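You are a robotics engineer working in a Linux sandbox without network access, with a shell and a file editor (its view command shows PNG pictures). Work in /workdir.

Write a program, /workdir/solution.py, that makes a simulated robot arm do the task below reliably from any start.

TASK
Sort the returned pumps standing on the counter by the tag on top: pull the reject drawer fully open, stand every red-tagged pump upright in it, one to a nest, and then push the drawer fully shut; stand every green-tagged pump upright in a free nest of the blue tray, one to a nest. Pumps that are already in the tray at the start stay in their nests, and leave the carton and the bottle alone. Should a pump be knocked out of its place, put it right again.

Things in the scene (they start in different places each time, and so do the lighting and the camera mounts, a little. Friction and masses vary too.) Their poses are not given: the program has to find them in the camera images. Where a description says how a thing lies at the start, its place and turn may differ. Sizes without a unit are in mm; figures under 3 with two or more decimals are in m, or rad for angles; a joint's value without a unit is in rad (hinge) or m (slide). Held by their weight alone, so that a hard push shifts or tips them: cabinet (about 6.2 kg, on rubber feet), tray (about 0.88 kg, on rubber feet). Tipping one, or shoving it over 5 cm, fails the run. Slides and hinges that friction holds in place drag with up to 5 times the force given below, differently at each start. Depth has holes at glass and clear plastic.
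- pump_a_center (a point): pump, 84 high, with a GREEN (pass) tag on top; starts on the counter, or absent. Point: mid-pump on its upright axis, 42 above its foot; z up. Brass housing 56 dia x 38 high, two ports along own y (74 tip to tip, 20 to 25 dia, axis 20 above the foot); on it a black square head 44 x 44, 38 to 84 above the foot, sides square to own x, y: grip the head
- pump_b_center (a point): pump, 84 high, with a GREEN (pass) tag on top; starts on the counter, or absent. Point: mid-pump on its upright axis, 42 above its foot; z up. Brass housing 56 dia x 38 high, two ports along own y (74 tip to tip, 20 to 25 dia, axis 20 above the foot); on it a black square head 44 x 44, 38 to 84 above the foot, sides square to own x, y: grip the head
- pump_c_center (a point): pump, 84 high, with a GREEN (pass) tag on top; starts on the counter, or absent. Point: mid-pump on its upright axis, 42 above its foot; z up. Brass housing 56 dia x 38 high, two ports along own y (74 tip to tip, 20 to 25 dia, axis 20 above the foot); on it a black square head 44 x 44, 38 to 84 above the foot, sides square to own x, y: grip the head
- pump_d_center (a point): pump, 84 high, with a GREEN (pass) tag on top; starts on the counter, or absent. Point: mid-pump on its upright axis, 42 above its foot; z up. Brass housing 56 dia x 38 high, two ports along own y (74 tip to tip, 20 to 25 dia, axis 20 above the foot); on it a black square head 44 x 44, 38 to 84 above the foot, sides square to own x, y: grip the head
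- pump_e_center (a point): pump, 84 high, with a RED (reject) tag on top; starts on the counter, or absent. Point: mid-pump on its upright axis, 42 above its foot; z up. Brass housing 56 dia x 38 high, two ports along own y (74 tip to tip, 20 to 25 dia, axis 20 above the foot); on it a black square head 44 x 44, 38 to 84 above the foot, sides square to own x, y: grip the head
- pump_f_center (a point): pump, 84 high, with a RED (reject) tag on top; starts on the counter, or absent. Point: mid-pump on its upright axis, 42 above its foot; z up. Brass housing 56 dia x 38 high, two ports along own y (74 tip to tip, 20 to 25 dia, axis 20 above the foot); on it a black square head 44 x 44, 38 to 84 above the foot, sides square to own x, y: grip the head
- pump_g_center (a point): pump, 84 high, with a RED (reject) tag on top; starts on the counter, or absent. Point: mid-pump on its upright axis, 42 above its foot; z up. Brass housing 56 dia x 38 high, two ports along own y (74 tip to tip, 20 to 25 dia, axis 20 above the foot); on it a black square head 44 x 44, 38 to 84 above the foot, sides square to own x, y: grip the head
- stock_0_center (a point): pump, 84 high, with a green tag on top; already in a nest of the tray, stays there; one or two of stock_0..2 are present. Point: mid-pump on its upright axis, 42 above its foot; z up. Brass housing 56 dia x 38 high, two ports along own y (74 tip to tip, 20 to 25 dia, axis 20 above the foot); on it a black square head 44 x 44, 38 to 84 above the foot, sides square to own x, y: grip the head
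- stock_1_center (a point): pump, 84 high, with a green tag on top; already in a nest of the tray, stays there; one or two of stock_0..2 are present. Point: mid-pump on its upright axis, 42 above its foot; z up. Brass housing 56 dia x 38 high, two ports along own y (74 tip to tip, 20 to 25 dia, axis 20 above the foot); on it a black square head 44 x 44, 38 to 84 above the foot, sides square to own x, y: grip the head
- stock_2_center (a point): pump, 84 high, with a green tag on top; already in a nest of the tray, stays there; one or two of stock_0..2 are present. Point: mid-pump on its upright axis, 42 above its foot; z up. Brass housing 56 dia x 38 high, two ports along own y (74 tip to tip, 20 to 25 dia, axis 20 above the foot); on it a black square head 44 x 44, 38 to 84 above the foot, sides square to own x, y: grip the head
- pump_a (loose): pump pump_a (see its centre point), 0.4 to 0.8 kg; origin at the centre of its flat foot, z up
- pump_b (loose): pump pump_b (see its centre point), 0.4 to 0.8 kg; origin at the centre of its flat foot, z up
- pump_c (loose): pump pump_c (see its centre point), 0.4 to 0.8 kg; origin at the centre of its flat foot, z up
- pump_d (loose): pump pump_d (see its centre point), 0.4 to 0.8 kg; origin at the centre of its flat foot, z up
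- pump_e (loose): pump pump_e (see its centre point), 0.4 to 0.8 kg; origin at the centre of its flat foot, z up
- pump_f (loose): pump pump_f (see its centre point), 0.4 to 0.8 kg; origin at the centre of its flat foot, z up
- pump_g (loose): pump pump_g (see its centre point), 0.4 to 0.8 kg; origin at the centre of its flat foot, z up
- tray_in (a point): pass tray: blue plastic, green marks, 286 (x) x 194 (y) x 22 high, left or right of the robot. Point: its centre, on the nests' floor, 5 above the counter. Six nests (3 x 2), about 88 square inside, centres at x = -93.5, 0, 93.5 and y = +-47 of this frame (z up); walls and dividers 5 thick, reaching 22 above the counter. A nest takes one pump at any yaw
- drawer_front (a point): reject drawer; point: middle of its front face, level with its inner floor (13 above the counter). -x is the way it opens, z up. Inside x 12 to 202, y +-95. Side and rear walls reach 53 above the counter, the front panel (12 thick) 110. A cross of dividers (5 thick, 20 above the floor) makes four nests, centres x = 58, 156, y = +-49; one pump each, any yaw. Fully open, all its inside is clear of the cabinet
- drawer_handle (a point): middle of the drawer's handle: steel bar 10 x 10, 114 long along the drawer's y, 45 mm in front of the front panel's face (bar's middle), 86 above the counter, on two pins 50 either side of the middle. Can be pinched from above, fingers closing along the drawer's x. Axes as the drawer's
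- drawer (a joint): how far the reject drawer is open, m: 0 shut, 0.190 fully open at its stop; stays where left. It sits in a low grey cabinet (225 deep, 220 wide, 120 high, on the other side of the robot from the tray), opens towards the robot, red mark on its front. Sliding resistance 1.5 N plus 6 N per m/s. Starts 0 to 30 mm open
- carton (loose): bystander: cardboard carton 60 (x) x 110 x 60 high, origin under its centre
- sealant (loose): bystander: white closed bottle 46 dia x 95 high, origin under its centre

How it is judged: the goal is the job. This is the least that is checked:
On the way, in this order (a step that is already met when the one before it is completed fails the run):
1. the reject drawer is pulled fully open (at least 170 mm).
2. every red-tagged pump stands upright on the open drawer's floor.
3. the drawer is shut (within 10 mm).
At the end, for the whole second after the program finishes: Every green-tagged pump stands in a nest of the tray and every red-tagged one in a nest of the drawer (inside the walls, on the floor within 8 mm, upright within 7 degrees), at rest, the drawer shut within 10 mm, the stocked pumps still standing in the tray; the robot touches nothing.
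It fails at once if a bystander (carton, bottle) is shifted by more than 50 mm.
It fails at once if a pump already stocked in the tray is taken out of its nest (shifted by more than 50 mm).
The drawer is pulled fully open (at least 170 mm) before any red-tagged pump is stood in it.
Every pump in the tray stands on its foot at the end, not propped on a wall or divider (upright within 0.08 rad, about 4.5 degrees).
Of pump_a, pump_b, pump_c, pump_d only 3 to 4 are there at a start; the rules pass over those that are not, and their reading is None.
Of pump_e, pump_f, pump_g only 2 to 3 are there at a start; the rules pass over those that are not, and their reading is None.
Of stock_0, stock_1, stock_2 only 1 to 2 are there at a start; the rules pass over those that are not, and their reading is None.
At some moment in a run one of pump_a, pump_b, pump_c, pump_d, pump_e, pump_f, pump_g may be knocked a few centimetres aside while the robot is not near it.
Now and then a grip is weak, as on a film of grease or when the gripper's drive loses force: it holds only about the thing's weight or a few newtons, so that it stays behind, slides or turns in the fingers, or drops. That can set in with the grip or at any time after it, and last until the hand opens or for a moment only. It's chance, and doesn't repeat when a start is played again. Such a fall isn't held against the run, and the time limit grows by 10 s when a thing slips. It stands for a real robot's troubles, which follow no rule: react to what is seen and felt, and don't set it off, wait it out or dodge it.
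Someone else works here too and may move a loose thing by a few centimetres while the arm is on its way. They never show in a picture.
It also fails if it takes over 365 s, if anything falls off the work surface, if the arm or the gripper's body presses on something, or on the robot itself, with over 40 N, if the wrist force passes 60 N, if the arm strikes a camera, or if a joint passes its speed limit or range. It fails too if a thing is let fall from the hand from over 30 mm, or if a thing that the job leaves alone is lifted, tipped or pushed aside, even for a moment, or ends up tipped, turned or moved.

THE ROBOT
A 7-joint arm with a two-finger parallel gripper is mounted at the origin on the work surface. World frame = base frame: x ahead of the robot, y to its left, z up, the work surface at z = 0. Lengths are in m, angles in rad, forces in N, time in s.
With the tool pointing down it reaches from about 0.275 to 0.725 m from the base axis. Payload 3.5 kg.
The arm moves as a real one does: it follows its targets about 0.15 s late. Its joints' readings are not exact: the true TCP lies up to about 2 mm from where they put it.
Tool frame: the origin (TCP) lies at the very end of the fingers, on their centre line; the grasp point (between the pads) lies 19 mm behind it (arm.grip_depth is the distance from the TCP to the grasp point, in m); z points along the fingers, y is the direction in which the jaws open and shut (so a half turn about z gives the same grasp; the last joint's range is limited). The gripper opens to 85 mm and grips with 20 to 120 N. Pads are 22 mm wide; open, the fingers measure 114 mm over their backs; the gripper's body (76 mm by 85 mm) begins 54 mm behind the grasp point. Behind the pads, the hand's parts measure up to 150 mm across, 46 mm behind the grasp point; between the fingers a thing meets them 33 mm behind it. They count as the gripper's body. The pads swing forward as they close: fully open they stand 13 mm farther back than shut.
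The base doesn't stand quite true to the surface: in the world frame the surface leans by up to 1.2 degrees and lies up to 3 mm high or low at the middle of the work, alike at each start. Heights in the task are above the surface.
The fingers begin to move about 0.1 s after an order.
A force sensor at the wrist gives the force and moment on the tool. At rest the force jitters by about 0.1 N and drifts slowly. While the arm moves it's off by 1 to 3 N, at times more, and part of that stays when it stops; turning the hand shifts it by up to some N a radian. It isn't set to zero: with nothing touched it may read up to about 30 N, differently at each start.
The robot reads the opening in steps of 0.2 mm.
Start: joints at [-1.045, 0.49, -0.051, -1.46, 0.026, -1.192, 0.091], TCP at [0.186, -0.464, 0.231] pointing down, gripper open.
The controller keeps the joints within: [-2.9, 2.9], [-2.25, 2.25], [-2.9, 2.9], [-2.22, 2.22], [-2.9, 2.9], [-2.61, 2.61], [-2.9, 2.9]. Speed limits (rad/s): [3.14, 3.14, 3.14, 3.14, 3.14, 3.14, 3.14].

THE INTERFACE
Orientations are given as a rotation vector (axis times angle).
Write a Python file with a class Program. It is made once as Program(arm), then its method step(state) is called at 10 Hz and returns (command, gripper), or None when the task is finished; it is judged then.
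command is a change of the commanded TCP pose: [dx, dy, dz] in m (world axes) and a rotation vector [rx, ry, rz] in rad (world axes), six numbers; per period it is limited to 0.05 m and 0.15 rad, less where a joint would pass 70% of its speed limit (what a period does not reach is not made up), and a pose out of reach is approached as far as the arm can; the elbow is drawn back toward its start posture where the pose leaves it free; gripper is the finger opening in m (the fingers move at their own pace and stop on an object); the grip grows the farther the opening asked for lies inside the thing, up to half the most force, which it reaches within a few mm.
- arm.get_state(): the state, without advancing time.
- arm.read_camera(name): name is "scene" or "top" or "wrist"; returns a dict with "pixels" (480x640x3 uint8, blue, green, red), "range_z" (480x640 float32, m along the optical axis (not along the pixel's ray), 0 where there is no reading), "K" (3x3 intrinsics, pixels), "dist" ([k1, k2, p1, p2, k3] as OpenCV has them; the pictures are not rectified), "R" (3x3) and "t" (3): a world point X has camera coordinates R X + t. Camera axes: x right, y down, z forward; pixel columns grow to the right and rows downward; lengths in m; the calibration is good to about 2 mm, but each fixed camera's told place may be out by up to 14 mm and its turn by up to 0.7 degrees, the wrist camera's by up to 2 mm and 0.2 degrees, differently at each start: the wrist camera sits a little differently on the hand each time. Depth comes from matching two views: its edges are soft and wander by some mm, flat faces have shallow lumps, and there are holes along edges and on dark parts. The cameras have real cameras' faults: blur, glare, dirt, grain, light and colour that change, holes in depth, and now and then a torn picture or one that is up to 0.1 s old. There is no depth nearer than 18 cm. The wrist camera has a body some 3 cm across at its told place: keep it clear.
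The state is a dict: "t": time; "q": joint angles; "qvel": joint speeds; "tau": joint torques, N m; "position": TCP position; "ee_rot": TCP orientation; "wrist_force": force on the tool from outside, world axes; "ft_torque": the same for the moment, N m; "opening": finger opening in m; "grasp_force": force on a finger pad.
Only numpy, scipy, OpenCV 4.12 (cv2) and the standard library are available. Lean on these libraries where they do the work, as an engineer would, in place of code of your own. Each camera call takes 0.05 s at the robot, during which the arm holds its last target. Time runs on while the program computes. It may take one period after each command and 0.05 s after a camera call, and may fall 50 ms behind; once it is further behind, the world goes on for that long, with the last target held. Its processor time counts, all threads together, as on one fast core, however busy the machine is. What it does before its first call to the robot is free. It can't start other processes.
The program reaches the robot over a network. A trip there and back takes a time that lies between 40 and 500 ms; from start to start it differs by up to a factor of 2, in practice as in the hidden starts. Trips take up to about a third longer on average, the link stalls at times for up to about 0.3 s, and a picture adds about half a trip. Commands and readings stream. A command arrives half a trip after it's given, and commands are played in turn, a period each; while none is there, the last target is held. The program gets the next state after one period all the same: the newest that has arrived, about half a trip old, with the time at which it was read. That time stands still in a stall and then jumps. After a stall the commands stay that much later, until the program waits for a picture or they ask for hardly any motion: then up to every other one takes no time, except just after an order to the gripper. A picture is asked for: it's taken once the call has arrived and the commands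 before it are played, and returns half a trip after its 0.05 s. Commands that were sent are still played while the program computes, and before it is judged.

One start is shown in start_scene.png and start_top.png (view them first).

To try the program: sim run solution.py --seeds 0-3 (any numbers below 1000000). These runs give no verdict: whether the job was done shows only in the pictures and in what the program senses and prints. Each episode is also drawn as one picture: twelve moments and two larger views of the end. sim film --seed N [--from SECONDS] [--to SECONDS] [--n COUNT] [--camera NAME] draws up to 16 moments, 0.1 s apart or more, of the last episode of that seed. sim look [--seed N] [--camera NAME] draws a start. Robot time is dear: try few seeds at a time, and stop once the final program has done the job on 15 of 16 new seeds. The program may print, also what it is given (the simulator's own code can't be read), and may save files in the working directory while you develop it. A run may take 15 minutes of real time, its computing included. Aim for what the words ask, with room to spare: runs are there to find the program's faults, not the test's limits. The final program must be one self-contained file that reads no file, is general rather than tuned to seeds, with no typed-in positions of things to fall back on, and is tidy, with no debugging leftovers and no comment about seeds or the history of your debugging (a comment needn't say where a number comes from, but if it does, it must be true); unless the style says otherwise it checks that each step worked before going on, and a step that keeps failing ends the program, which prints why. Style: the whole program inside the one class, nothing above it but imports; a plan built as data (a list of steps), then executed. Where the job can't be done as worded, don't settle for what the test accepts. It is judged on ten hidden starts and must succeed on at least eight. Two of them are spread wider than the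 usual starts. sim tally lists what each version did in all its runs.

View /workdir/start_scene.png

View /workdir/start_top.png

```bash
cd /workdir; ls -la; sim --help; sim run --help; sim look --help; sim film --help; nproc; python3 -V
```

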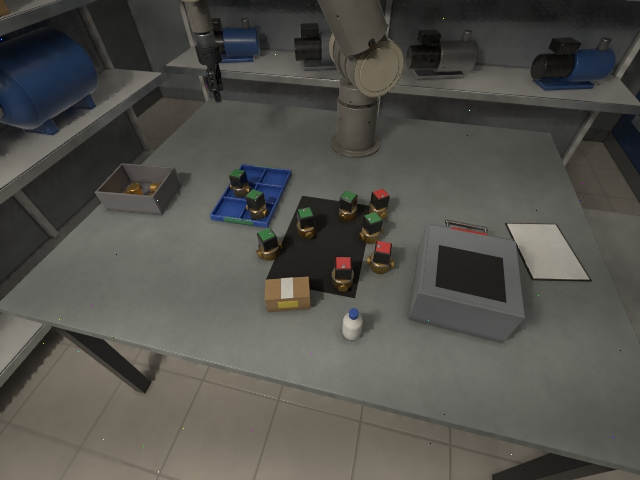

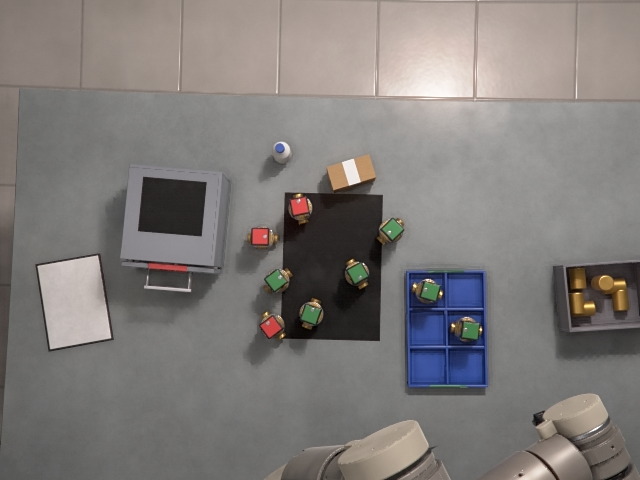

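```text
total 620
drwxr-xr-x  3 agent agent   4096 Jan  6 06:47 .
drwxr-xr-x 23 root  root    4096 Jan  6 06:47 ..
drwxr-xr-x  2 agent agent   4096 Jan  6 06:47 pics
-rw-r--r--  1 agent agent 291214 Jan  1  1970 start_scene.png
-rw-r--r--  1 agent agent 326981 Jan  1  1970 start_top.png
usage: sim [-h] {run,look,film,tally} ...

positional arguments:
  {run,look,film,tally}

options:
  -h, --help            show this help message and exit
usage: sim run [-h] [--seeds SEEDS] [--film] program

positional arguments:
  program

options:
  -h, --help     show this help message and exit
  --seeds SEEDS
  --film
usage: sim look [-h] [--seed SEED] [--camera CAMERA]

options:
  -h, --help       show this help message and exit
  --seed SEED
  --camera CAMERA
usage: sim film [-h] [--seed SEED] [--from START] [--to STOP] [--n N]
                [--camera CAMERA]

options:
  -h, --help       show this help message and exit
  --seed SEED
  --from START
  --to STOP
  --n N
  --camera CAMERA
4
Python 3.13.15
```

```bash
cd /workdir; for s in 1 2 3 4 5 6; do sim look --seed $s --camera top; done; ls pics
mkdir -p data; cat > rec0.py <<'E'
import numpy as np, pickle, time
class Program:
    def __init__(s, arm):
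        s.arm=arm; s.n=0
        print([a for a in dir(arm) if not a.startswith('_')], arm.grip_depth)
    def step(s, st):
        print(st)
        d={}
        for c in ['top','scene','wrist']:
            d[c]=s.arm.read_camera(c); print(c, s.arm.get_state()['t'], {k:v for k,v in d[c].items() if k not in('pixels','range_z')})
        d['st']=st
        pickle.dump(d,open('data/s0_%d.pkl'%int(time.time()*1000),'wb'))
        return None
E
sim run rec0.py --seeds 0; ls data
```

```text
picture: /workdir/pics/look_1.png
picture: /workdir/pics/look_2.png
picture: /workdir/pics/look_3.png
picture: /workdir/pics/look_4.png
picture: /workdir/pics/look_5.png
picture: /workdir/pics/look_6.png
look_1.png
look_2.png
look_3.png
look_4.png
look_5.png
look_6.png
seed 0: ran (1.93 s)
  peaks (forces smoothed over 0.04 s; joint_speed as a share of its limit): {'wrist_N': 0.07, 'joint_speed': 0.0}
  printed:
    ['Unreachable', 'get_state', 'grip_depth', 'read_camera'] 0.0187
    {'t': 0.0, 'q': array([-1.04465876,  0.48994271, -0.04896536, -1.46659567,  0.02669836,
           -1.19229796,  0.09111367]), 'qvel': array([-0.0013166 , -0.00138152, -0.00136154,  0.00023973,  0.00170172,
            0.00391083,  0.0005339 ]), 'tau': array([ 3.65895171e-01, -7.53806324e+01, -7.29515795e+00,  2.28997480e+01,
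           -1.95798602e+00, -1.06749674e-01,  1.25532935e-02]), 'position': array([ 0.18548037, -0.4610422 ,  0.22905611]), 'ee_rot': array([-2.59868116,  1.75695777,  0.00782907]), 'wrist_force': array([ 2.48568824,  4.41349577, -7.36938552]), 'ft_torque': array([ 0.13848214, -0.01610096,  0.03424747]), 'grasp_force': 0.0, 'opening': 0.085428}
    top 0.15 {'K': array([[707.3,   0. , 329. ],
           [  0. , 707.3, 248.4],
           [  0. ,   0. ,   1. ]]), 'dist': array([0.0956, 0.    , 0.    , 0.    , 0.    ]), 'R': array([[-0.01304139, -0.9998901 ,  0.00705016],
           [-0.99776564,  0.01255099, -0.06562158],
           [ 0.06552588, -0.00789021, -0.99781967]]), 't': array([0.01129895, 0.62159403, 1.73477691])}
    scene 0.3667 {'K': array([[327.95555556,   0.        , 319.5       ],
           [  0.        , 327.95555556, 239.5       ],
           [  0.        ,   0.        ,   1.        ]]), 'dist': array([-0.0058,  0.0002,  0.    ,  0.    ,  0.    ]), 'R': array([[-0.23738513,  0.97139698,  0.00601696],
           [ 0.72957694,  0.18237312, -0.65913393],
           [-0.64137804, -0.15207876, -0.7520015 ]]), 't': array([ 0.12424078, -0.38766093,  1.35816797])}
    wrist 0.5667 {'K': array([[386.78,   0.  , 323.41],
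           [  0.  , 386.3 , 243.35],
           [  0.  ,   0.  ,   1.  ]]), 'dist': array([-0.05493,  0.06503,  0.00039,  0.0004 , -0.02088]), 'R': array([[-0.92811847, -0.37228347, -0.00105706],
           [-0.35774667,  0.89108467,  0.27925874],
           [-0.10302148,  0.25956335, -0.96021531]]), 't': array([-0.01044936,  0.43982719,  0.51508226])}
1 run
s0_1799218119061.pkl
```

```bash
cd /workdir; python3 -c "
import cv2,numpy as np,pickle,glob
im=[cv2.imread(f'pics/look_{i}.png') for i in range(1,7)]
print(im[0].shape)
cv2.imwrite('a.png',np.vstack([np.hstack(im[:3]),np.hstack(im[3:])]))
d=pickle.load(open(glob.glob('data/s0*')[0],'rb'))
rows=[]
from scipy.spatial.transform import Rotation as Ro
for c in ['top','scene','wrist']:
  f=d[c];z=f['range_z'];v,u=np.mgrid[:480,:640]
  n=cv2.undistortPoints(np.stack([u,v],-1).reshape(-1,1,2).astype(float),f['K'],f['dist']).reshape(480,640,2)
  P=(np.dstack([n,np.ones((480,640))])*z[...,None]-f['t'])@f['R']
  h=cv2.applyColorMap(np.clip((P[...,2]+.02)/.16*255,0,255).astype('u1'),cv2.COLORMAP_TURBO);h[z==0]=0
  rows.append(np.vstack([f['pixels'],h]))
  print(c,-f['R'].T@f['t'])
cv2.imwrite('b.png',np.hstack(rows))
Re=Ro.from_rotvec(d['st']['ee_rot']).as_matrix();f=d['wrist']
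print(Re,Re.T@(-f['R'].T@f['t']-d['st']['position']),Re.T@f['R'].T)
"
```

View /workdir/a.png

View /workdir/b.png

```text
(480, 640, 3)
top [0.50667973 0.01718384 1.77170486]
scene [1.1834205  0.15656032 0.76507632]
wrist [ 0.20071301 -0.52950986  0.37175324]
[[ 0.37257892 -0.92799929 -0.00150362]
 [-0.92797584 -0.37258034  0.00668799]
 [-0.00676667 -0.00109648 -0.9999765 ]] [ 0.06824611  0.01121737 -0.14317459] [[-3.20154433e-04 -9.62083561e-01 -2.72754688e-01]
 [ 9.99999948e-01 -3.18175669e-04 -5.14852241e-05]
 [-3.72508174e-05 -2.72754690e-01  9.62083613e-01]]
```

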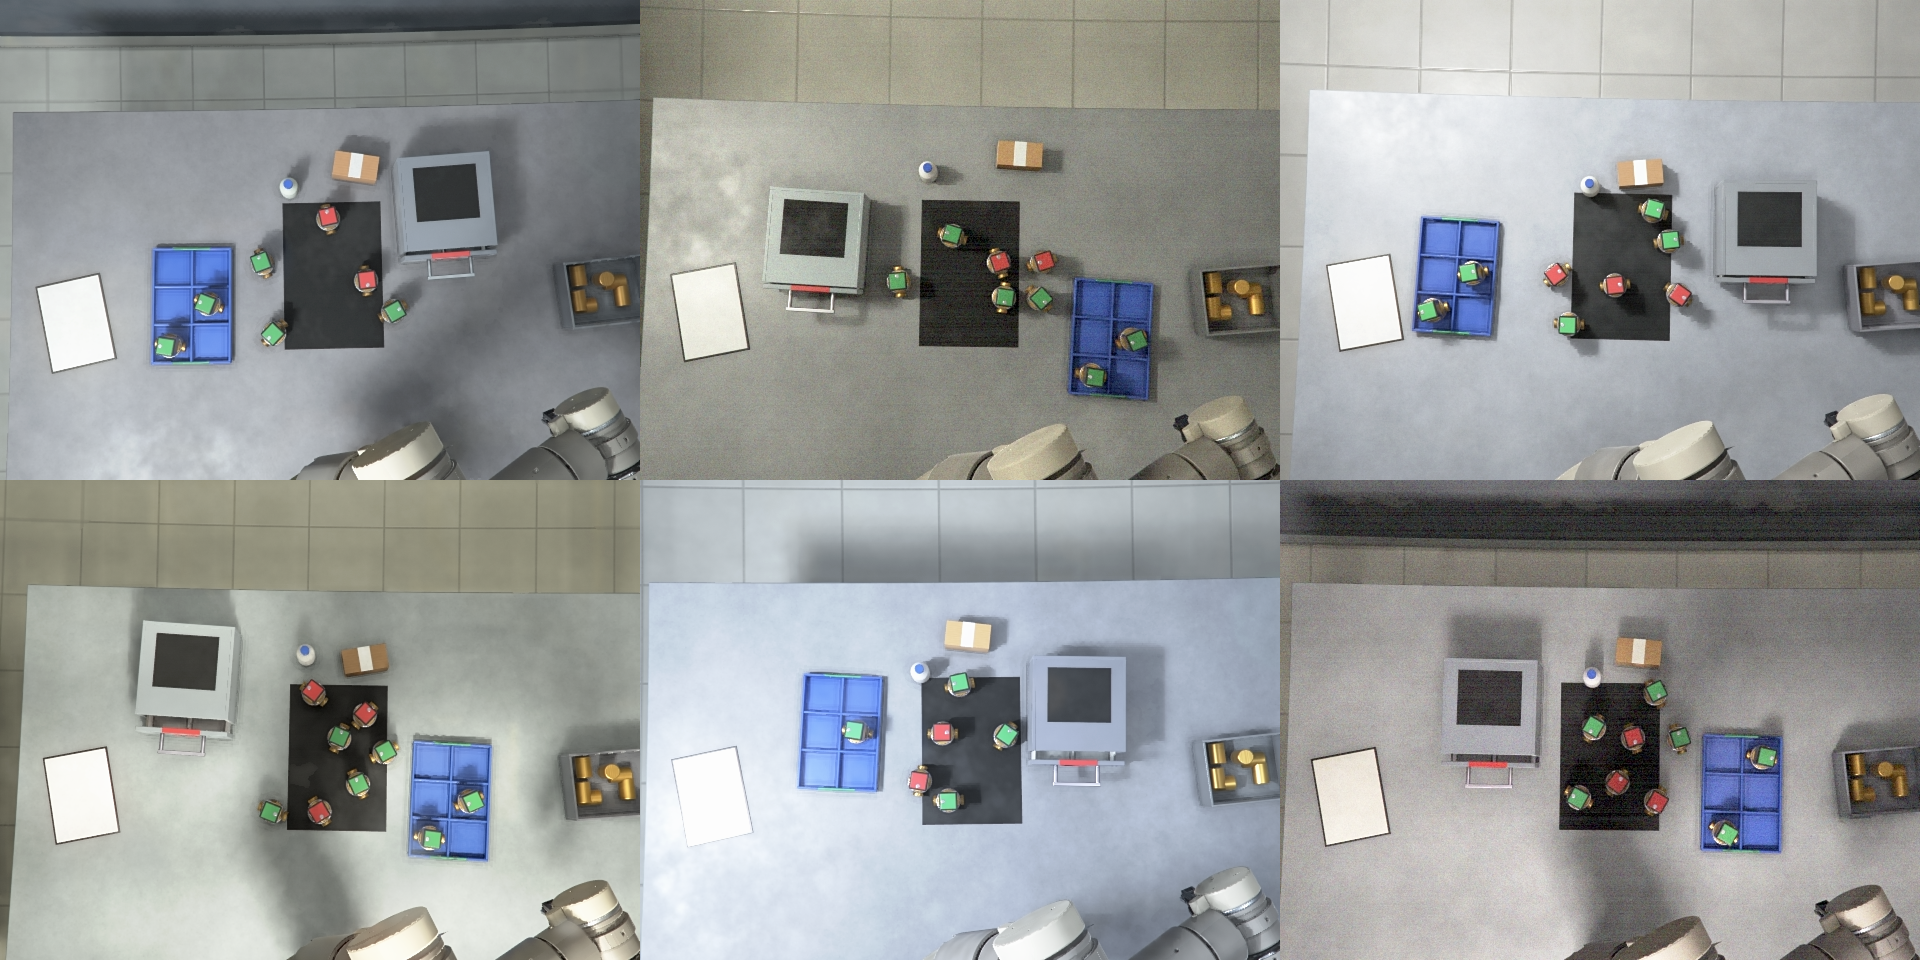

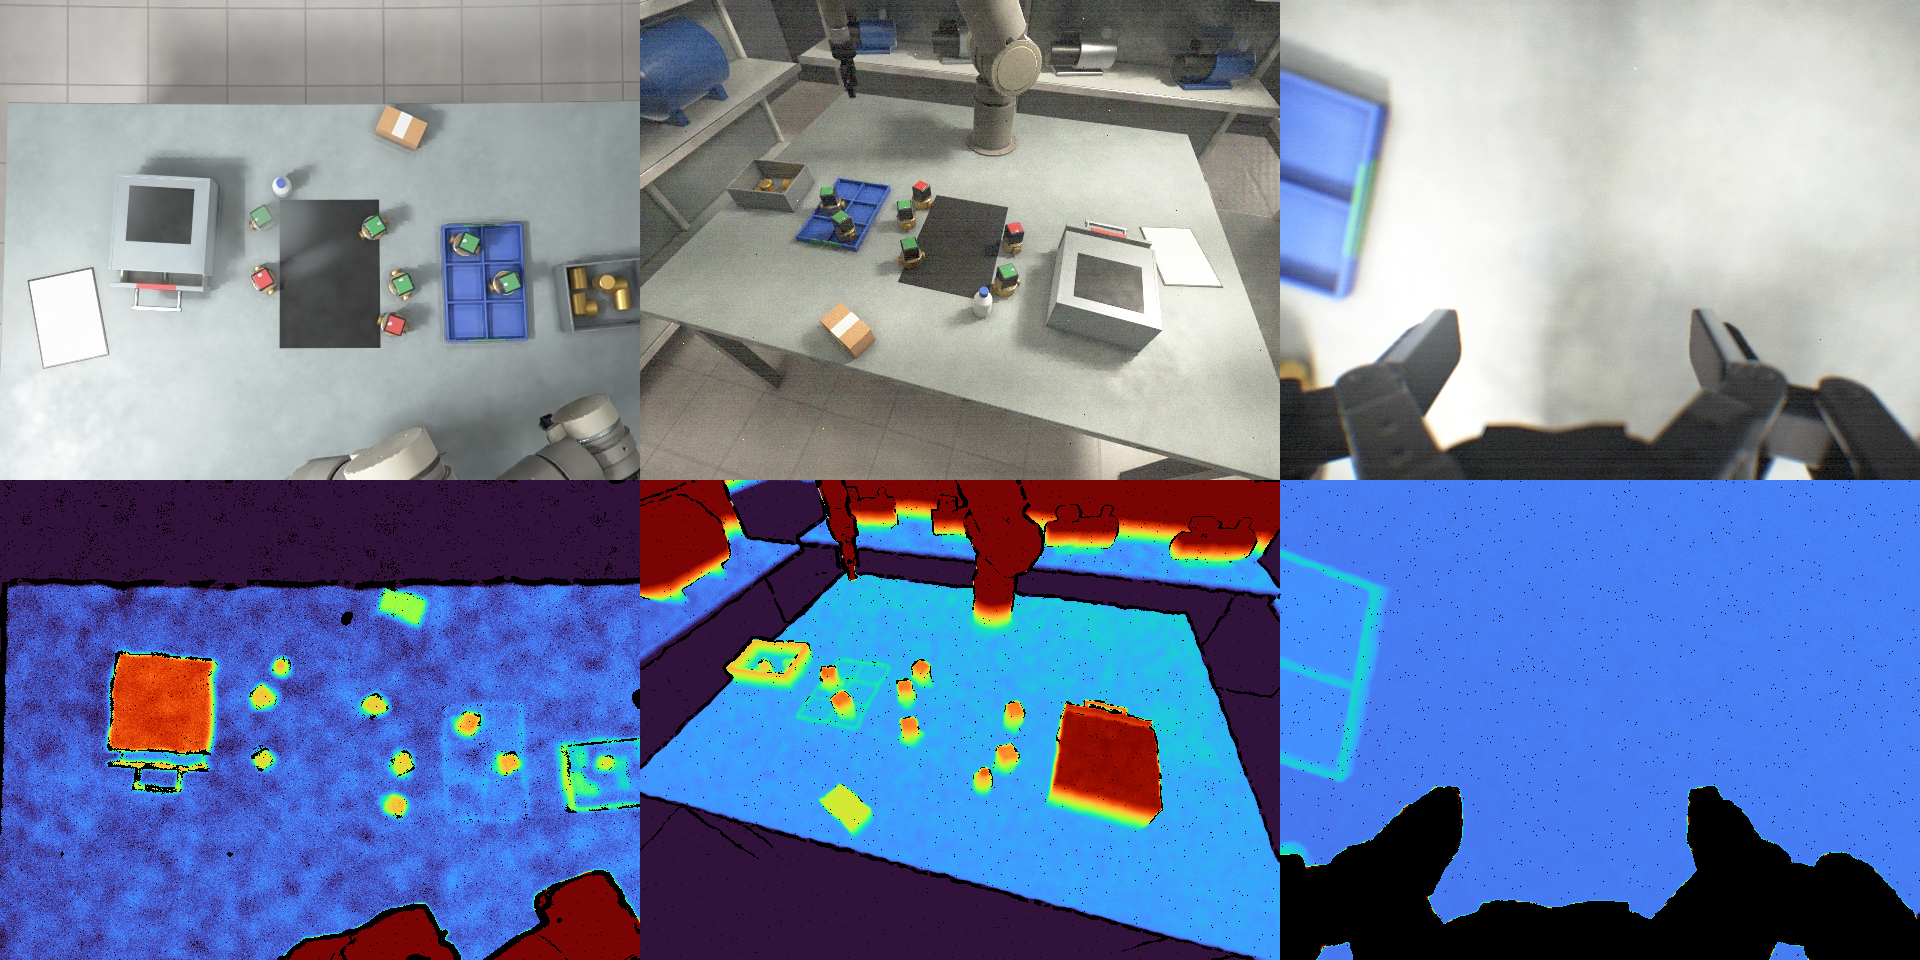

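```bash
cd /workdir; cat > rec1.py <<'E'
import numpy as np, pickle, time, cv2
from scipy.spatial.transform import Rotation as Ro
class Program:
    def __init__(s, arm):
        s.arm=arm; s.g=s.run(); s.log=[]; s.fr=[]
    def step(s, st):
        s.st=st
        c=next(s.g,None); s.log.append((st,c,s.p.copy()))
        if c is None: pickle.dump((s.fr,s.log),open('data/r1_%d.pkl'%int(time.time()),'wb'))
        return c
    def go(s,p,yaw,T):
        R=Ro.from_euler('z',yaw)*Ro.from_euler('x',np.pi)
        dp=np.array(p)-s.p; dr=(R*s.R.inv()).as_rotvec()
        u=np.linspace(0,1,int(T*10)+1); u=u*u*(3-2*u)
        for d in np.diff(u):
            s.p=s.p+dp*d
            yield np.r_[dp*d,dr*d],0.085
        s.R=R
        for i in range(10): yield np.zeros(6),0.085
    def run(s):
        s.p=s.st['position'].copy(); s.R=Ro.from_rotvec(s.st['ee_rot'])
        f=s.arm.read_camera('top'); s.fr.append(('top',f,s.st)); s.fr.append(('scene',s.arm.read_camera('scene'),s.st))
        z=f['range_z'];v,u=np.mgrid[:480,:640]
        n=cv2.undistortPoints(np.stack([u,v],-1).reshape(-1,1,2).astype(float),f['K'],f['dist']).reshape(480,640,2)
        P=(np.dstack([n,np.ones((480,640))])*z[...,None]-f['t'])@f['R']
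        def big(m):
            n,l,st,_=cv2.connectedComponentsWithStats(m.astype('u1')); return P[(l==1+np.argmax(st[1:,4]))&(z>0)]
        h=cv2.cvtColor(f['pixels'],cv2.COLOR_BGR2HSV)
        tray=np.median(big((abs(h[...,0]-112.)<12)&(h[...,1]>120)&(abs(P[...,2])<.05)),0)
        cab=np.median(big((abs(P[...,2]-.12)<.035)&(z>0)),0)
        print(tray,cab)
        V=[([tray[0],tray[1],.22],0),([cab[0]-.12,cab[1],.24],0),([cab[0]-.16,cab[1],.22],np.sign(cab[1])*np.pi/2),([.5,0,.30],0),([.45,.05,.17],.5)]
        if tray[1]>0: V=[V[1],V[2],V[3],V[4],V[0]]
        else: V=[V[0],V[3],V[4],V[1],V[2]]
        for p,y in V:
            yield from s.go(p,y,2.5)
            print(s.st['t'],s.st['position']-s.p,s.st['q'].round(2))
            s.fr.append(('wrist',s.arm.read_camera('wrist'),s.st))
E
sim run rec1.py --seeds 2-3; ls data
cat > viz.py <<'E'
import cv2,numpy as np,pickle,glob
def cloud(f):
  z=f['range_z'];v,u=np.mgrid[:480,:640]
  n=cv2.undistortPoints(np.stack([u,v],-1).reshape(-1,1,2).astype(float),f['K'],f['dist']).reshape(480,640,2)
  return (np.dstack([n,np.ones((480,640))])*z[...,None]-f['t'])@f['R']
def pair(f):
  P=cloud(f)
  h=cv2.applyColorMap(np.clip((P[...,2]+.02)/.16*255,0,255).astype('u1'),cv2.COLORMAP_TURBO);h[f['range_z']==0]=0
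  return np.vstack([f['pixels'],h])
E
python3 -c "
from viz import *
for i,n in enumerate(sorted(glob.glob('data/r1*'))):
  fr,log=pickle.load(open(n,'rb'))
  im=[pair(f) for c,f,s in fr if c!='scene']
  cv2.imwrite('ab'[i]+'.png',np.vstack([np.hstack(im[:3]),np.hstack(im[3:])]))
"
```

```text
seed 2: ran (20.88 s)
  peaks (forces smoothed over 0.04 s; joint_speed as a share of its limit): {'wrist_N': 1.53, 'joint_speed': 0.27}
  printed:
    [ 0.43207155 -0.35120965  0.02212651] [0.63623357 0.37151569 0.13014208]
    3.9583 [ 0.00035306 -0.00312783  0.00221682] [-0.69  0.56  0.16 -1.34 -0.09 -1.24 -0.52]
    7.725 [ 0.00036574 -0.00317869  0.00221833] [ 0.05  0.39  0.08 -1.37 -0.03 -1.37  0.13]
    11.5667 [ 0.00066389 -0.00304209  0.00215508] [ 0.26  0.45 -0.04 -1.73  0.02 -0.96 -0.29]
    15.3917 [ 0.00028782 -0.00319291  0.00223612] [ 0.65  0.76  0.14 -0.92 -0.1  -1.46  0.76]
    19.1667 [ 0.00048434 -0.00293395  0.00223421] [ 0.61  0.64  0.26 -1.19 -0.15 -1.32 -0.72]
seed 3: ran (20.62 s)
  peaks (forces smoothed over 0.04 s; joint_speed as a share of its limit): {'wrist_N': 0.62, 'joint_speed': 0.27}; upsets: ['pump_e was moved 25 mm at 12.3 s']
  printed:
    [0.53402007 0.39796071 0.00879072] [ 0.64549977 -0.35355499  0.13040713]
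    3.85 [ 0.00036544 -0.00313104  0.00223154] [-0.65  0.71  0.3  -1.   -0.2  -1.45 -0.4 ]
    7.6 [ 0.0003536  -0.00312601  0.00224625] [-0.54  0.72  0.   -1.07 -0.01 -1.34  1.04]
    11.3333 [ 0.00038161 -0.00315449  0.0022259 ] [ 0.    0.37  0.15 -1.4  -0.06 -1.37  0.16]
    14.9333 [ 0.00056603 -0.00307766  0.00213773] [ 0.24  0.44 -0.02 -1.74  0.01 -0.96 -0.28]
    19.025 [ 0.00027155 -0.00324847  0.00226627] [ 0.65  0.85  0.2  -0.81 -0.15 -1.5   0.79]
seed 2 drawn, picture: /workdir/pics/film_3_2.png
seed 3 drawn, picture: /workdir/pics/film_3_3.png
2 run
r1_1799218284.pkl
s0_1799218119061.pkl
```

View /workdir/a.png

View /workdir/pics/film_3_3.png

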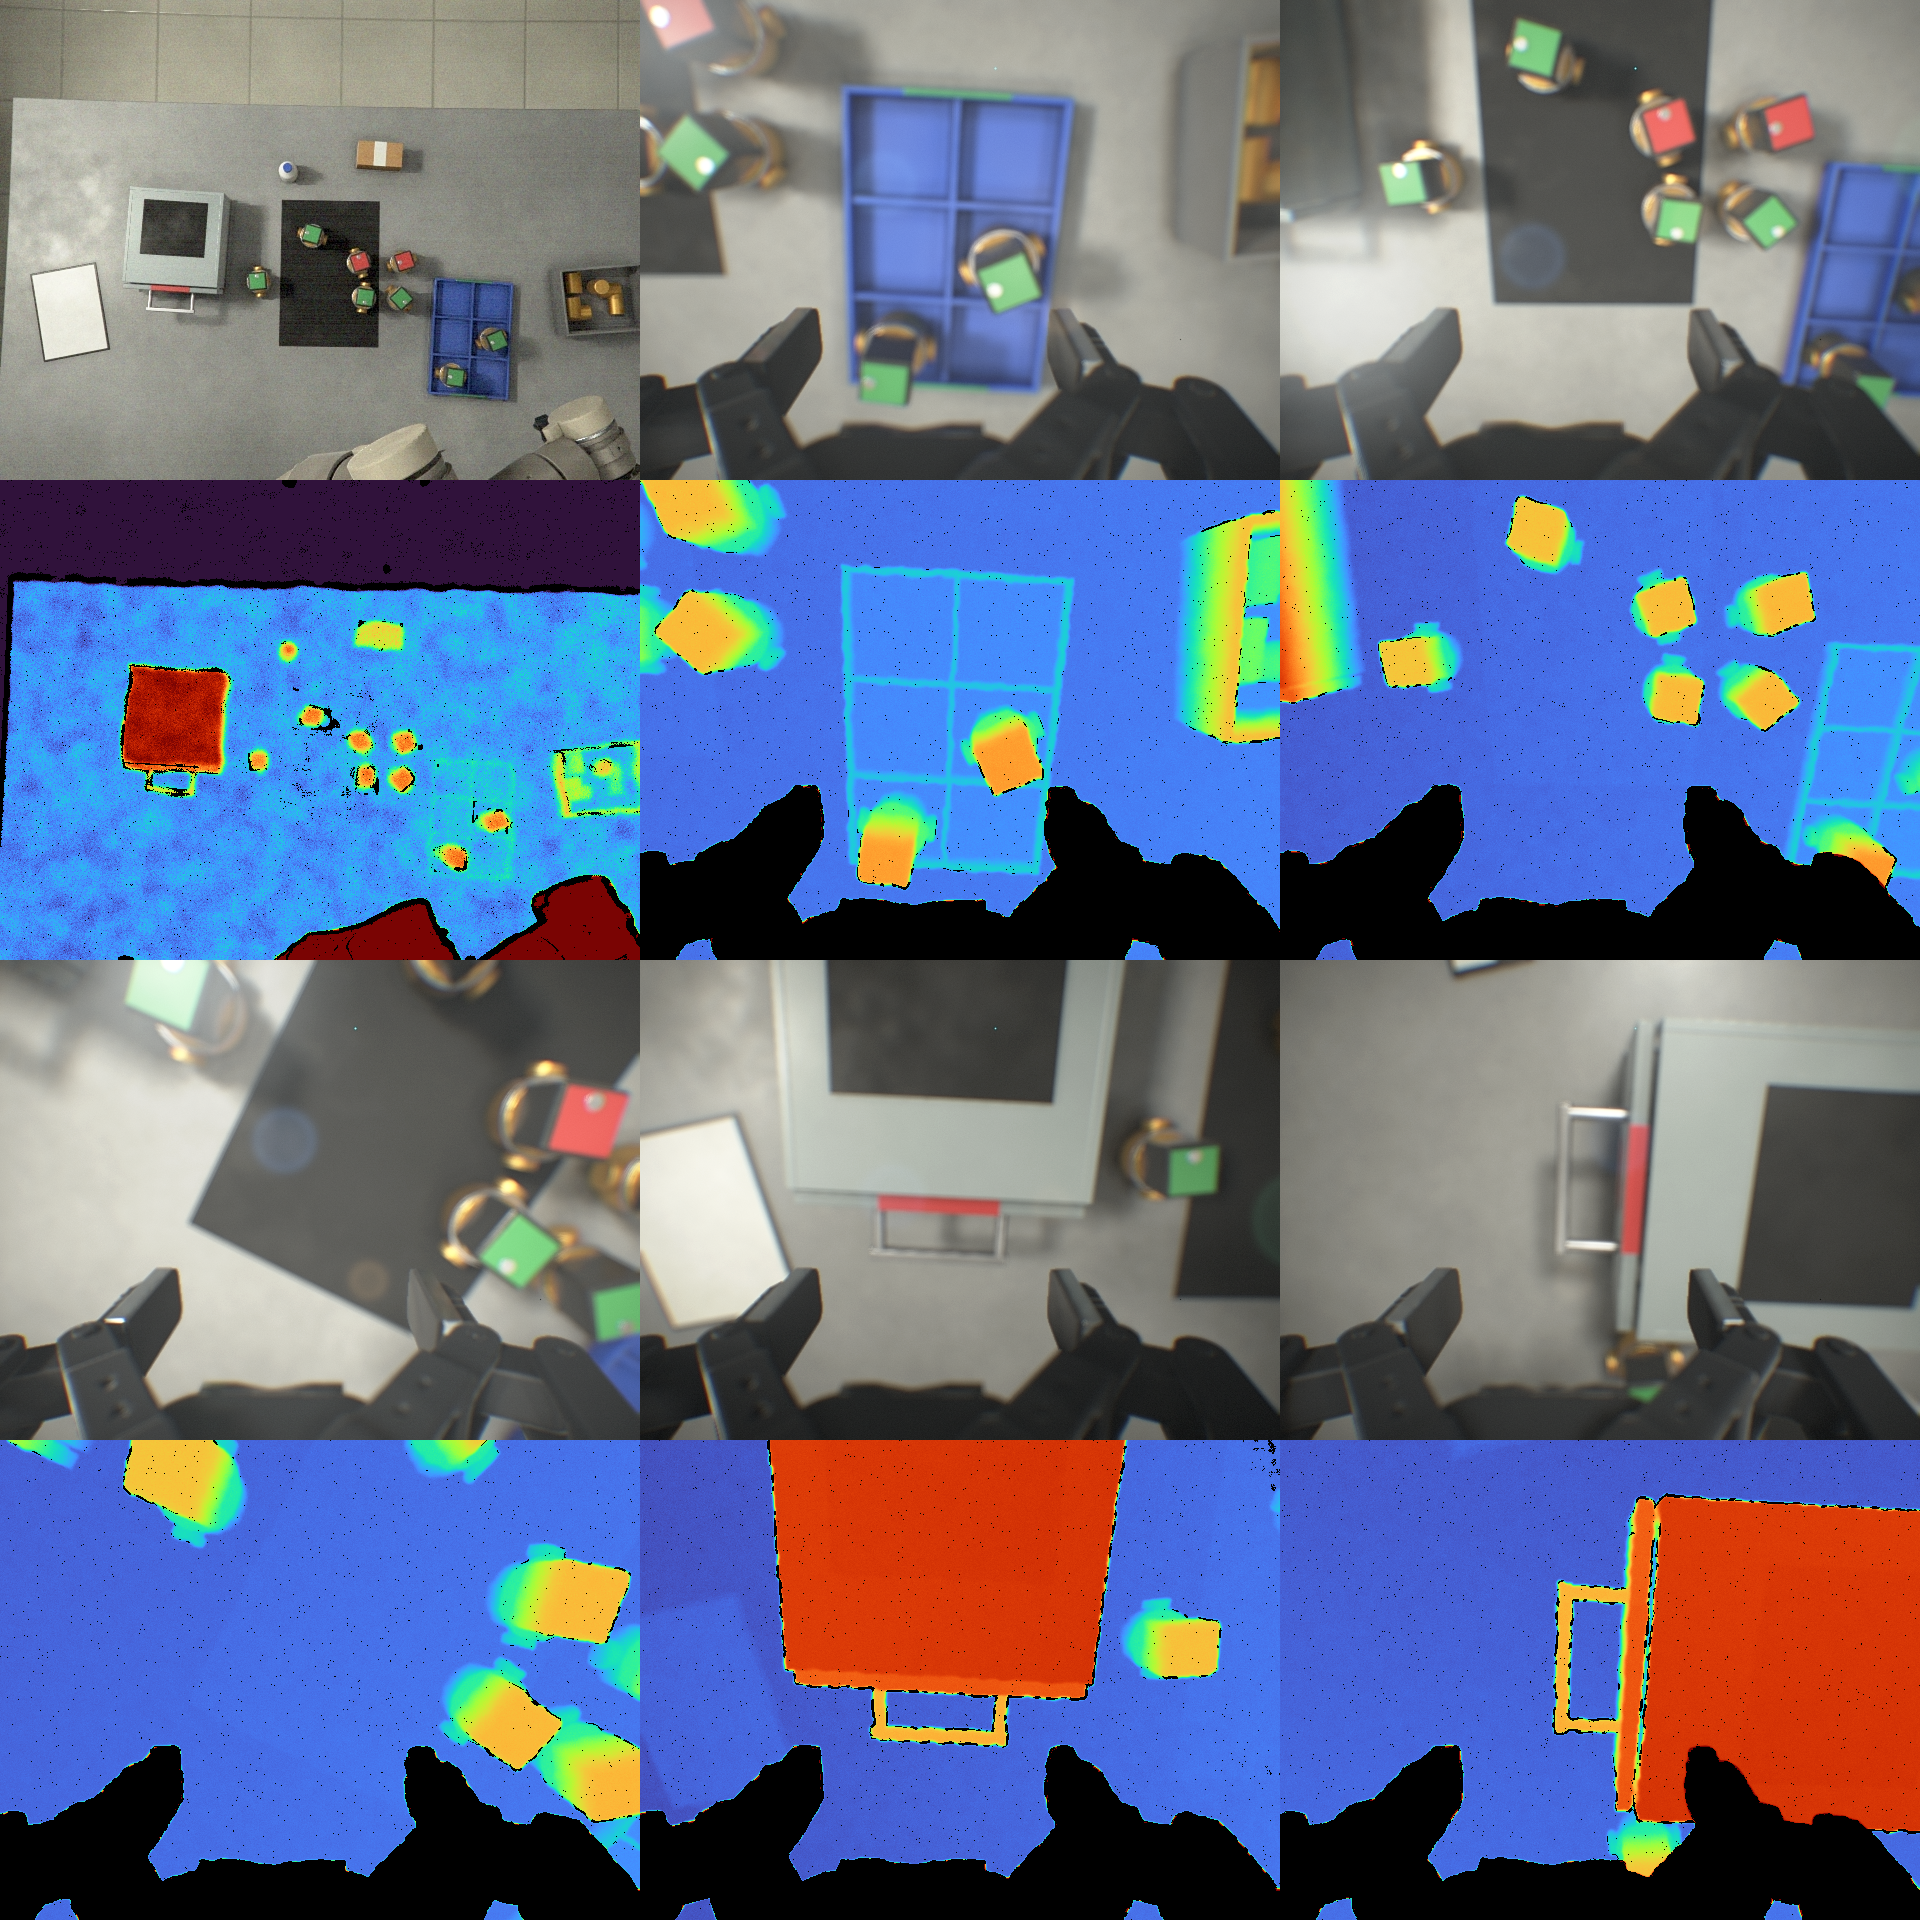

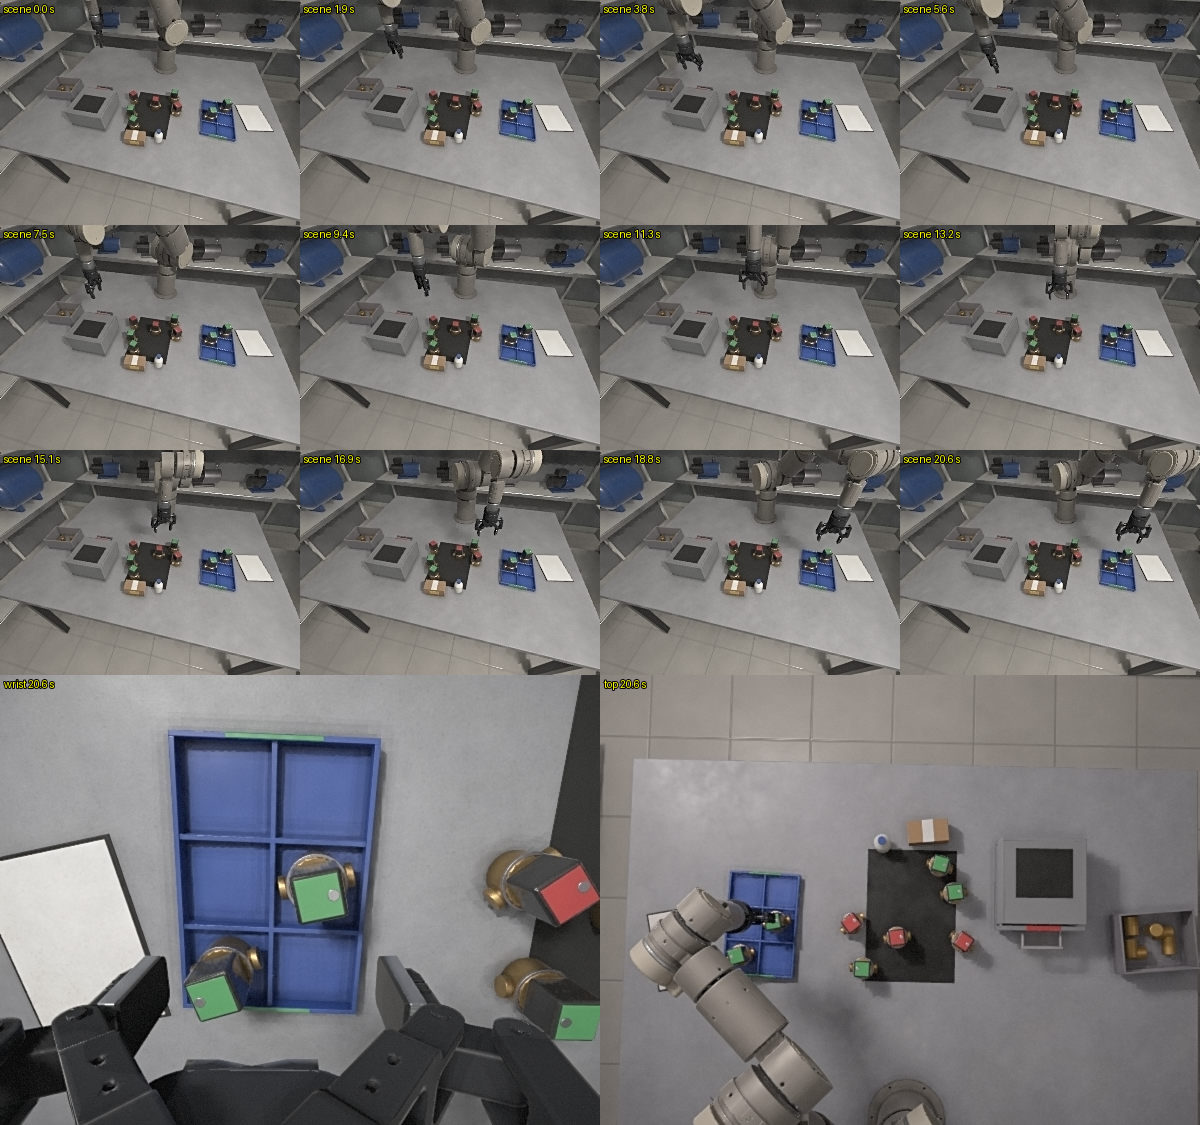

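```bash
cd /workdir; cat > an1.py <<'E'
from viz import *
from scipy.optimize import least_squares
from scipy.spatial.transform import Rotation as Ro
np.set_printoptions(precision=4,suppress=True,linewidth=170)
fr,log=pickle.load(open(glob.glob('data/r1*')[0],'rb'))
for c,f,s in fr:
    P=cloud(f); ok=(f['range_z']>0)&(abs(P[...,2])<.03)
    q=P[ok][::20]; A=np.c_[q[:,0]-.5,q[:,1],np.ones(len(q))]; k=np.ones(len(q),bool)
    for t in [.01,.005,.003,.002,.002]:
        w=np.linalg.lstsq(A[k],q[k,2],rcond=None)[0]; k=abs(A@w-q[:,2])<t*(1 if c=='wrist' else 4)
    print(c,w,np.std((A@w-q[:,2])[k]))
    h=P[...,2]-(w[0]*(P[...,0]-.5)+w[1]*P[...,1]+w[2])
    hsv=cv2.cvtColor(cv2.GaussianBlur(f['pixels'],(3,3),0),cv2.COLOR_BGR2HSV).astype(int)
    for nm,m in [('g',abs(hsv[...,0]-65)<20),('r',(hsv[...,0]<8)|(hsv[...,0]>170))]:
        m=m&(hsv[...,1]>60)&(hsv[...,2]>60)&(h>.05)&(f['range_z']>0)
        n,l,st,_=cv2.connectedComponentsWithStats(m.astype('u1'))
        for i in range(1,n):
            if st[i,4]>(300 if c=='wrist' else 50):
                p=P[l==i]; r=cv2.minAreaRect(p[:,:2].astype('f4')*1000)
                print('  ',nm,np.round(r[0],1),np.round(r[1],1),round(r[2],1),np.median(h[l==i]).round(4),np.median(hsv[l==i],0))
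Q=np.array([s['q'] for s,c,p in log]);X=np.array([s['position'] for s,c,p in log]);Rr=Ro.from_rotvec([s['ee_rot'] for s,c,p in log])
for s,c,p in log[:45]: print(round(s['t'],3),p,s['position'],abs(s['qvel']).max().round(3),s['wrist_force'])
def fk(q,d,sg):
    R=np.eye(3);p=np.zeros(3)
    for i,ax in enumerate('zyzyzyz'):
        R=R@Ro.from_euler(ax,q[i]*sg[i]).as_matrix()
        if i in(0,2,4,6): p=p+R[:,2]*d[i//2]
    return p
for sg in [(1,1,1,-1,1,-1,1)]:
    r=least_squares(lambda d:np.concatenate([fk(q,d,sg)-x for q,x in zip(Q[::5],X[::5])]),[.3,.4,.4,.3]);print(r.x,abs(r.fun).max())
E
python3 an1.py
```

```text
top [ 0.0011 -0.0049  0.0128] 0.004085906336597413
   g [657.   48.7] [40.9 38. ] 77.0 0.0837 [ 62. 105. 162.]
   g [543.4 179.1] [39.3 37. ] 8.0 0.0784 [ 61. 102. 159.]
   g [507.2 -85.5] [40.5 39.9] 85.2 0.08 [ 61.  106.  146.5]
   g [ 505.7 -170.7] [39.5 43.5] 41.7 0.0828 [ 61.  99. 138.]
   g [ 405.1 -400.7] [41.3 45.2] 20.4 0.0794 [ 61. 100. 126.]
   g [ 317.1 -299.1] [42.6 41.4] 84.3 0.0847 [ 61. 101. 139.]
   r [593.  -71.8] [43.7 43.8] 22.8 0.0816 [  2. 149. 183.]
   r [ 597.  -178.1] [41.3 43.1] 14.8 0.0815 [  2. 155. 177.]
   r [522.2 385. ] [94.  14.6] 88.9 0.0909 [  2. 131. 186.]
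scene [ 0.0015  0.0044 -0.0082] 0.002595064558652258
   g [ 285.5 -300.4] [85.2 42.4] 30.9 0.0901 [ 58.  93. 148.]
   g [ 372.6 -401.3] [76.7 32.6] 30.2 0.0889 [ 59.  93. 148.]
   g [ 475.5 -165.3] [60.3 50. ] 47.8 0.0861 [ 59.  94. 168.]
   g [481.2 -79.7] [52.3 51.8] 82.0 0.0871 [ 60.  98. 173.]
   g [509.8 186. ] [67.  38.6] 2.7 0.0843 [ 60. 103. 176.]
   g [628.5  55.4] [44.2 61.1] 75.8 0.085 [ 60.  99. 178.]
   r [ 566.5 -176.7] [66.5 40.4] 24.0 0.0837 [  3. 142. 207.]
   r [564.6 -65.1] [62.6 38.6] 16.8 0.0853 [  3. 148. 205.]
wrist [-0.0042 -0.0074  0.0002] 0.0007855417201298069
   g [ 483.8 -165.9] [38.  54.8] 43.5 0.0849 [ 61.  74. 206.]
   g [ 388.6 -401.8] [46.7 38.1] 21.6 0.0902 [ 60.  78. 210.]
   g [ 299.5 -298.3] [40.7 48.9] 81.6 0.0902 [ 62. 101. 187.]
   r [ 578.6 -171.2] [56.9 18.2] 86.7 0.0849 [  3.  65. 230.]
wrist [-0.0031 -0.0099  0.0008] 0.0008729700154612034
   g [643.8  45.6] [42.5 40.5] 74.6 0.0846 [ 62.  97. 200.]
   g [525.8 179.8] [36.4 49.2] 6.4 0.0846 [ 61.  68. 230.]
   g [ 486.4 -177.4] [48.2 39.3] 42.6 0.0845 [ 62.  95. 206.]
   g [488.1 -88.6] [43.2 43.5] 81.2 0.0847 [ 58.  88. 219.]
   g [ 363.1 -251. ] [260.8  25.5] 49.2 0.0903 [ 64. 105. 157.]
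   r [ 580.4 -189.7] [45.5 57.5] 15.7 0.0845 [  1. 148. 227.]
   r [577.8 -75.9] [42.7 46.8] 21.0 0.0844 [  2. 142. 237.]
wrist [-0.0006 -0.0113  0.0015] 0.0007848396314368494
   g [ 489.8 -100.5] [64.5 39. ] 83.3 0.0843 [ 62. 102. 216.]
   g [ 482.7 -175.6] [51.3 30.5] 41.4 0.0843 [ 63. 109. 187.]
   r [582.2 -85.6] [41.8 63.8] 19.0 0.0842 [  1. 147. 237.]
wrist [-0.0019 -0.0114  0.0025] 0.0008681212215760179
   g [523.  163.1] [49.2 58.8] 5.9 0.0846 [ 61. 104. 150.]
   r [499.8 375.3] [93.7 27.7] 87.8 0.1112 [  1. 137. 193.]
wrist [-0.0001 -0.0102  0.0017] 0.0007746103450403784
   r [511.9 360.1] [116.   20.6] 86.9 0.1112 [  1. 141. 199.]
0.0 [ 0.1866 -0.4605  0.229 ] [ 0.1855 -0.461   0.2291] 0.003 [-0.1891 -1.4888 -6.3933]
0.558 [ 0.19   -0.4591  0.2289] [ 0.1855 -0.4611  0.2291] 0.003 [-0.0872 -1.6883 -6.4238]
0.658 [ 0.1953 -0.4567  0.2287] [ 0.1855 -0.4611  0.2291] 0.004 [-0.0325 -1.5238 -6.4586]
0.725 [ 0.2024 -0.4535  0.2284] [ 0.1855 -0.4611  0.2291] 0.021 [-0.2154 -1.6958 -6.4049]
0.858 [ 0.2111 -0.4496  0.2281] [ 0.1866 -0.4609  0.2297] 0.057 [-0.1688 -1.7135 -6.4289]
0.958 [ 0.2213 -0.4451  0.2277] [ 0.1906 -0.4605  0.2304] 0.098 [-0.8153 -1.5617 -5.4639]
1.058 [ 0.2327 -0.44    0.2273] [ 0.1974 -0.4595  0.2312] 0.14 [-0.6122 -2.3973 -5.7143]
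1.158 [ 0.2451 -0.4345  0.2269] [ 0.205  -0.4564  0.2311] 0.178 [-0.8758 -2.28   -5.877 ]
1.258 [ 0.2584 -0.4286  0.2264] [ 0.2137 -0.452   0.2305] 0.21 [-0.7588 -2.4554 -6.8209]
1.358 [ 0.2723 -0.4224  0.2259] [ 0.224  -0.4473  0.23  ] 0.241 [-0.7931 -2.1372 -7.9191]
1.467 [ 0.2867 -0.416   0.2253] [ 0.2366 -0.4418  0.2295] 0.267 [ 0.2419 -1.4006 -7.7458]
1.558 [ 0.3014 -0.4094  0.2248] [ 0.248  -0.4366  0.2291] 0.286 [-0.3487 -0.5133 -7.0521]
1.658 [ 0.3162 -0.4028  0.2243] [ 0.2613 -0.4307  0.2286] 0.306 [-0.9365 -1.9818 -6.9357]
1.767 [ 0.3309 -0.3963  0.2237] [ 0.2764 -0.4239  0.2279] 0.324 [ 0.4558 -2.482  -7.3019]
1.867 [ 0.3453 -0.3899  0.2232] [ 0.2905 -0.4171  0.2273] 0.335 [ 0.1502 -1.9198 -6.489 ]
1.95 [ 0.3592 -0.3837  0.2227] [ 0.3027 -0.4116  0.2273] 0.338 [-1.7563 -1.0669 -6.6262]
2.058 [ 0.3725 -0.3778  0.2222] [ 0.3188 -0.4046  0.2271] 0.345 [ 0.3128 -2.4413 -7.468 ]
2.15 [ 0.3849 -0.3722  0.2217] [ 0.3322 -0.3986  0.2266] 0.347 [-0.4813 -1.4016 -6.7096]
2.258 [ 0.3963 -0.3672  0.2213] [ 0.3476 -0.3916  0.2259] 0.341 [-0.3839 -1.1074 -6.2338]
2.358 [ 0.4064 -0.3626  0.2209] [ 0.3614 -0.3854  0.2254] 0.332 [-0.1863 -0.6142 -6.596 ]
2.458 [ 0.4152 -0.3587  0.2206] [ 0.3745 -0.3795  0.2248] 0.319 [-0.9614 -1.6501 -7.1528]
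2.55 [ 0.4223 -0.3556  0.2204] [ 0.3858 -0.3745  0.2244] 0.302 [-1.1324 -1.225  -5.8411]
2.667 [ 0.4276 -0.3532  0.2202] [ 0.3988 -0.3687  0.2239] 0.275 [-1.3377 -0.7528 -6.8069]
2.75 [ 0.4309 -0.3517  0.22  ] [ 0.4071 -0.3653  0.2234] 0.251 [-0.0385  0.1018 -7.3836]
2.867 [ 0.4321 -0.3512  0.22  ] [ 0.4169 -0.3611  0.2228] 0.208 [-0.7013 -0.5496 -6.5064]
2.95 [ 0.4321 -0.3512  0.22  ] [ 0.4225 -0.3586  0.2225] 0.178 [-0.2956 -1.1532 -6.4586]
3.05 [ 0.4321 -0.3512  0.22  ] [ 0.4276 -0.3564  0.2223] 0.13 [-0.1652 -1.7805 -6.2518]
3.158 [ 0.4321 -0.3512  0.22  ] [ 0.4314 -0.3546  0.2221] 0.076 [ 0.2116 -1.1016 -5.94  ]
3.267 [ 0.4321 -0.3512  0.22  ] [ 0.4327 -0.3544  0.2222] 0.072 [-0.173  -1.2263 -6.26  ]
3.358 [ 0.4321 -0.3512  0.22  ] [ 0.4322 -0.3548  0.2223] 0.069 [-0.1117 -1.2362 -6.0327]
3.458 [ 0.4321 -0.3512  0.22  ] [ 0.4322 -0.3547  0.2223] 0.059 [ 0.0874 -1.1023 -6.1612]
3.533 [ 0.4321 -0.3512  0.22  ] [ 0.4323 -0.3545  0.2223] 0.059 [ 0.3062 -1.1688 -6.1777]
3.667 [ 0.4321 -0.3512  0.22  ] [ 0.4324 -0.3544  0.2222] 0.056 [ 0.1301 -1.3013 -5.9183]
3.767 [ 0.4321 -0.3512  0.22  ] [ 0.4324 -0.3544  0.2222] 0.053 [-0.1288 -1.1622 -5.9742]
3.85 [ 0.4321 -0.3512  0.22  ] [ 0.4324 -0.3544  0.2222] 0.051 [-0.0341 -1.1345 -5.8555]
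3.958 [ 0.4324 -0.3496  0.2204] [ 0.4324 -0.3543  0.2222] 0.044 [-0.0078 -1.2368 -5.9697]
4.3 [ 0.4333 -0.3448  0.2215] [ 0.4324 -0.3544  0.2222] 0.007 [ 0.1476 -1.3733 -5.9002]
4.417 [ 0.4348 -0.3373  0.2232] [ 0.4325 -0.3543  0.2222] 0.006 [ 0.337  -1.3008 -5.6804]
4.525 [ 0.4367 -0.3271  0.2255] [ 0.4325 -0.3535  0.2222] 0.052 [-0.3686 -1.0915 -5.6117]
4.625 [ 0.4391 -0.3147  0.2283] [ 0.4335 -0.3509  0.2225] 0.103 [ 0.0091 -1.9437 -5.9473]
4.725 [ 0.4419 -0.3002  0.2316] [ 0.4343 -0.3446  0.2237] 0.155 [ 0.3474 -1.1743 -6.0962]
4.733 [ 0.4451 -0.284   0.2353] [ 0.4344 -0.344   0.2239] 0.157 [ 0.6513 -1.27   -5.5209]
4.933 [ 0.4485 -0.2663  0.2393] [ 0.4383 -0.3246  0.229 ] 0.222 [-1.1993 -0.5417 -6.8787]
5.025 [ 0.4521 -0.2474  0.2436] [ 0.4404 -0.3181  0.2311] 0.08 [ 0.2666  0.0947 -6.6181]
5.125 [ 0.456  -0.2276  0.2482] [ 0.4399 -0.3133  0.2316] 0.214 [-0.8213 -3.2989 -7.4039]
[2.1734 0.551  0.2611 2.3316] 0.06456624166291787
```

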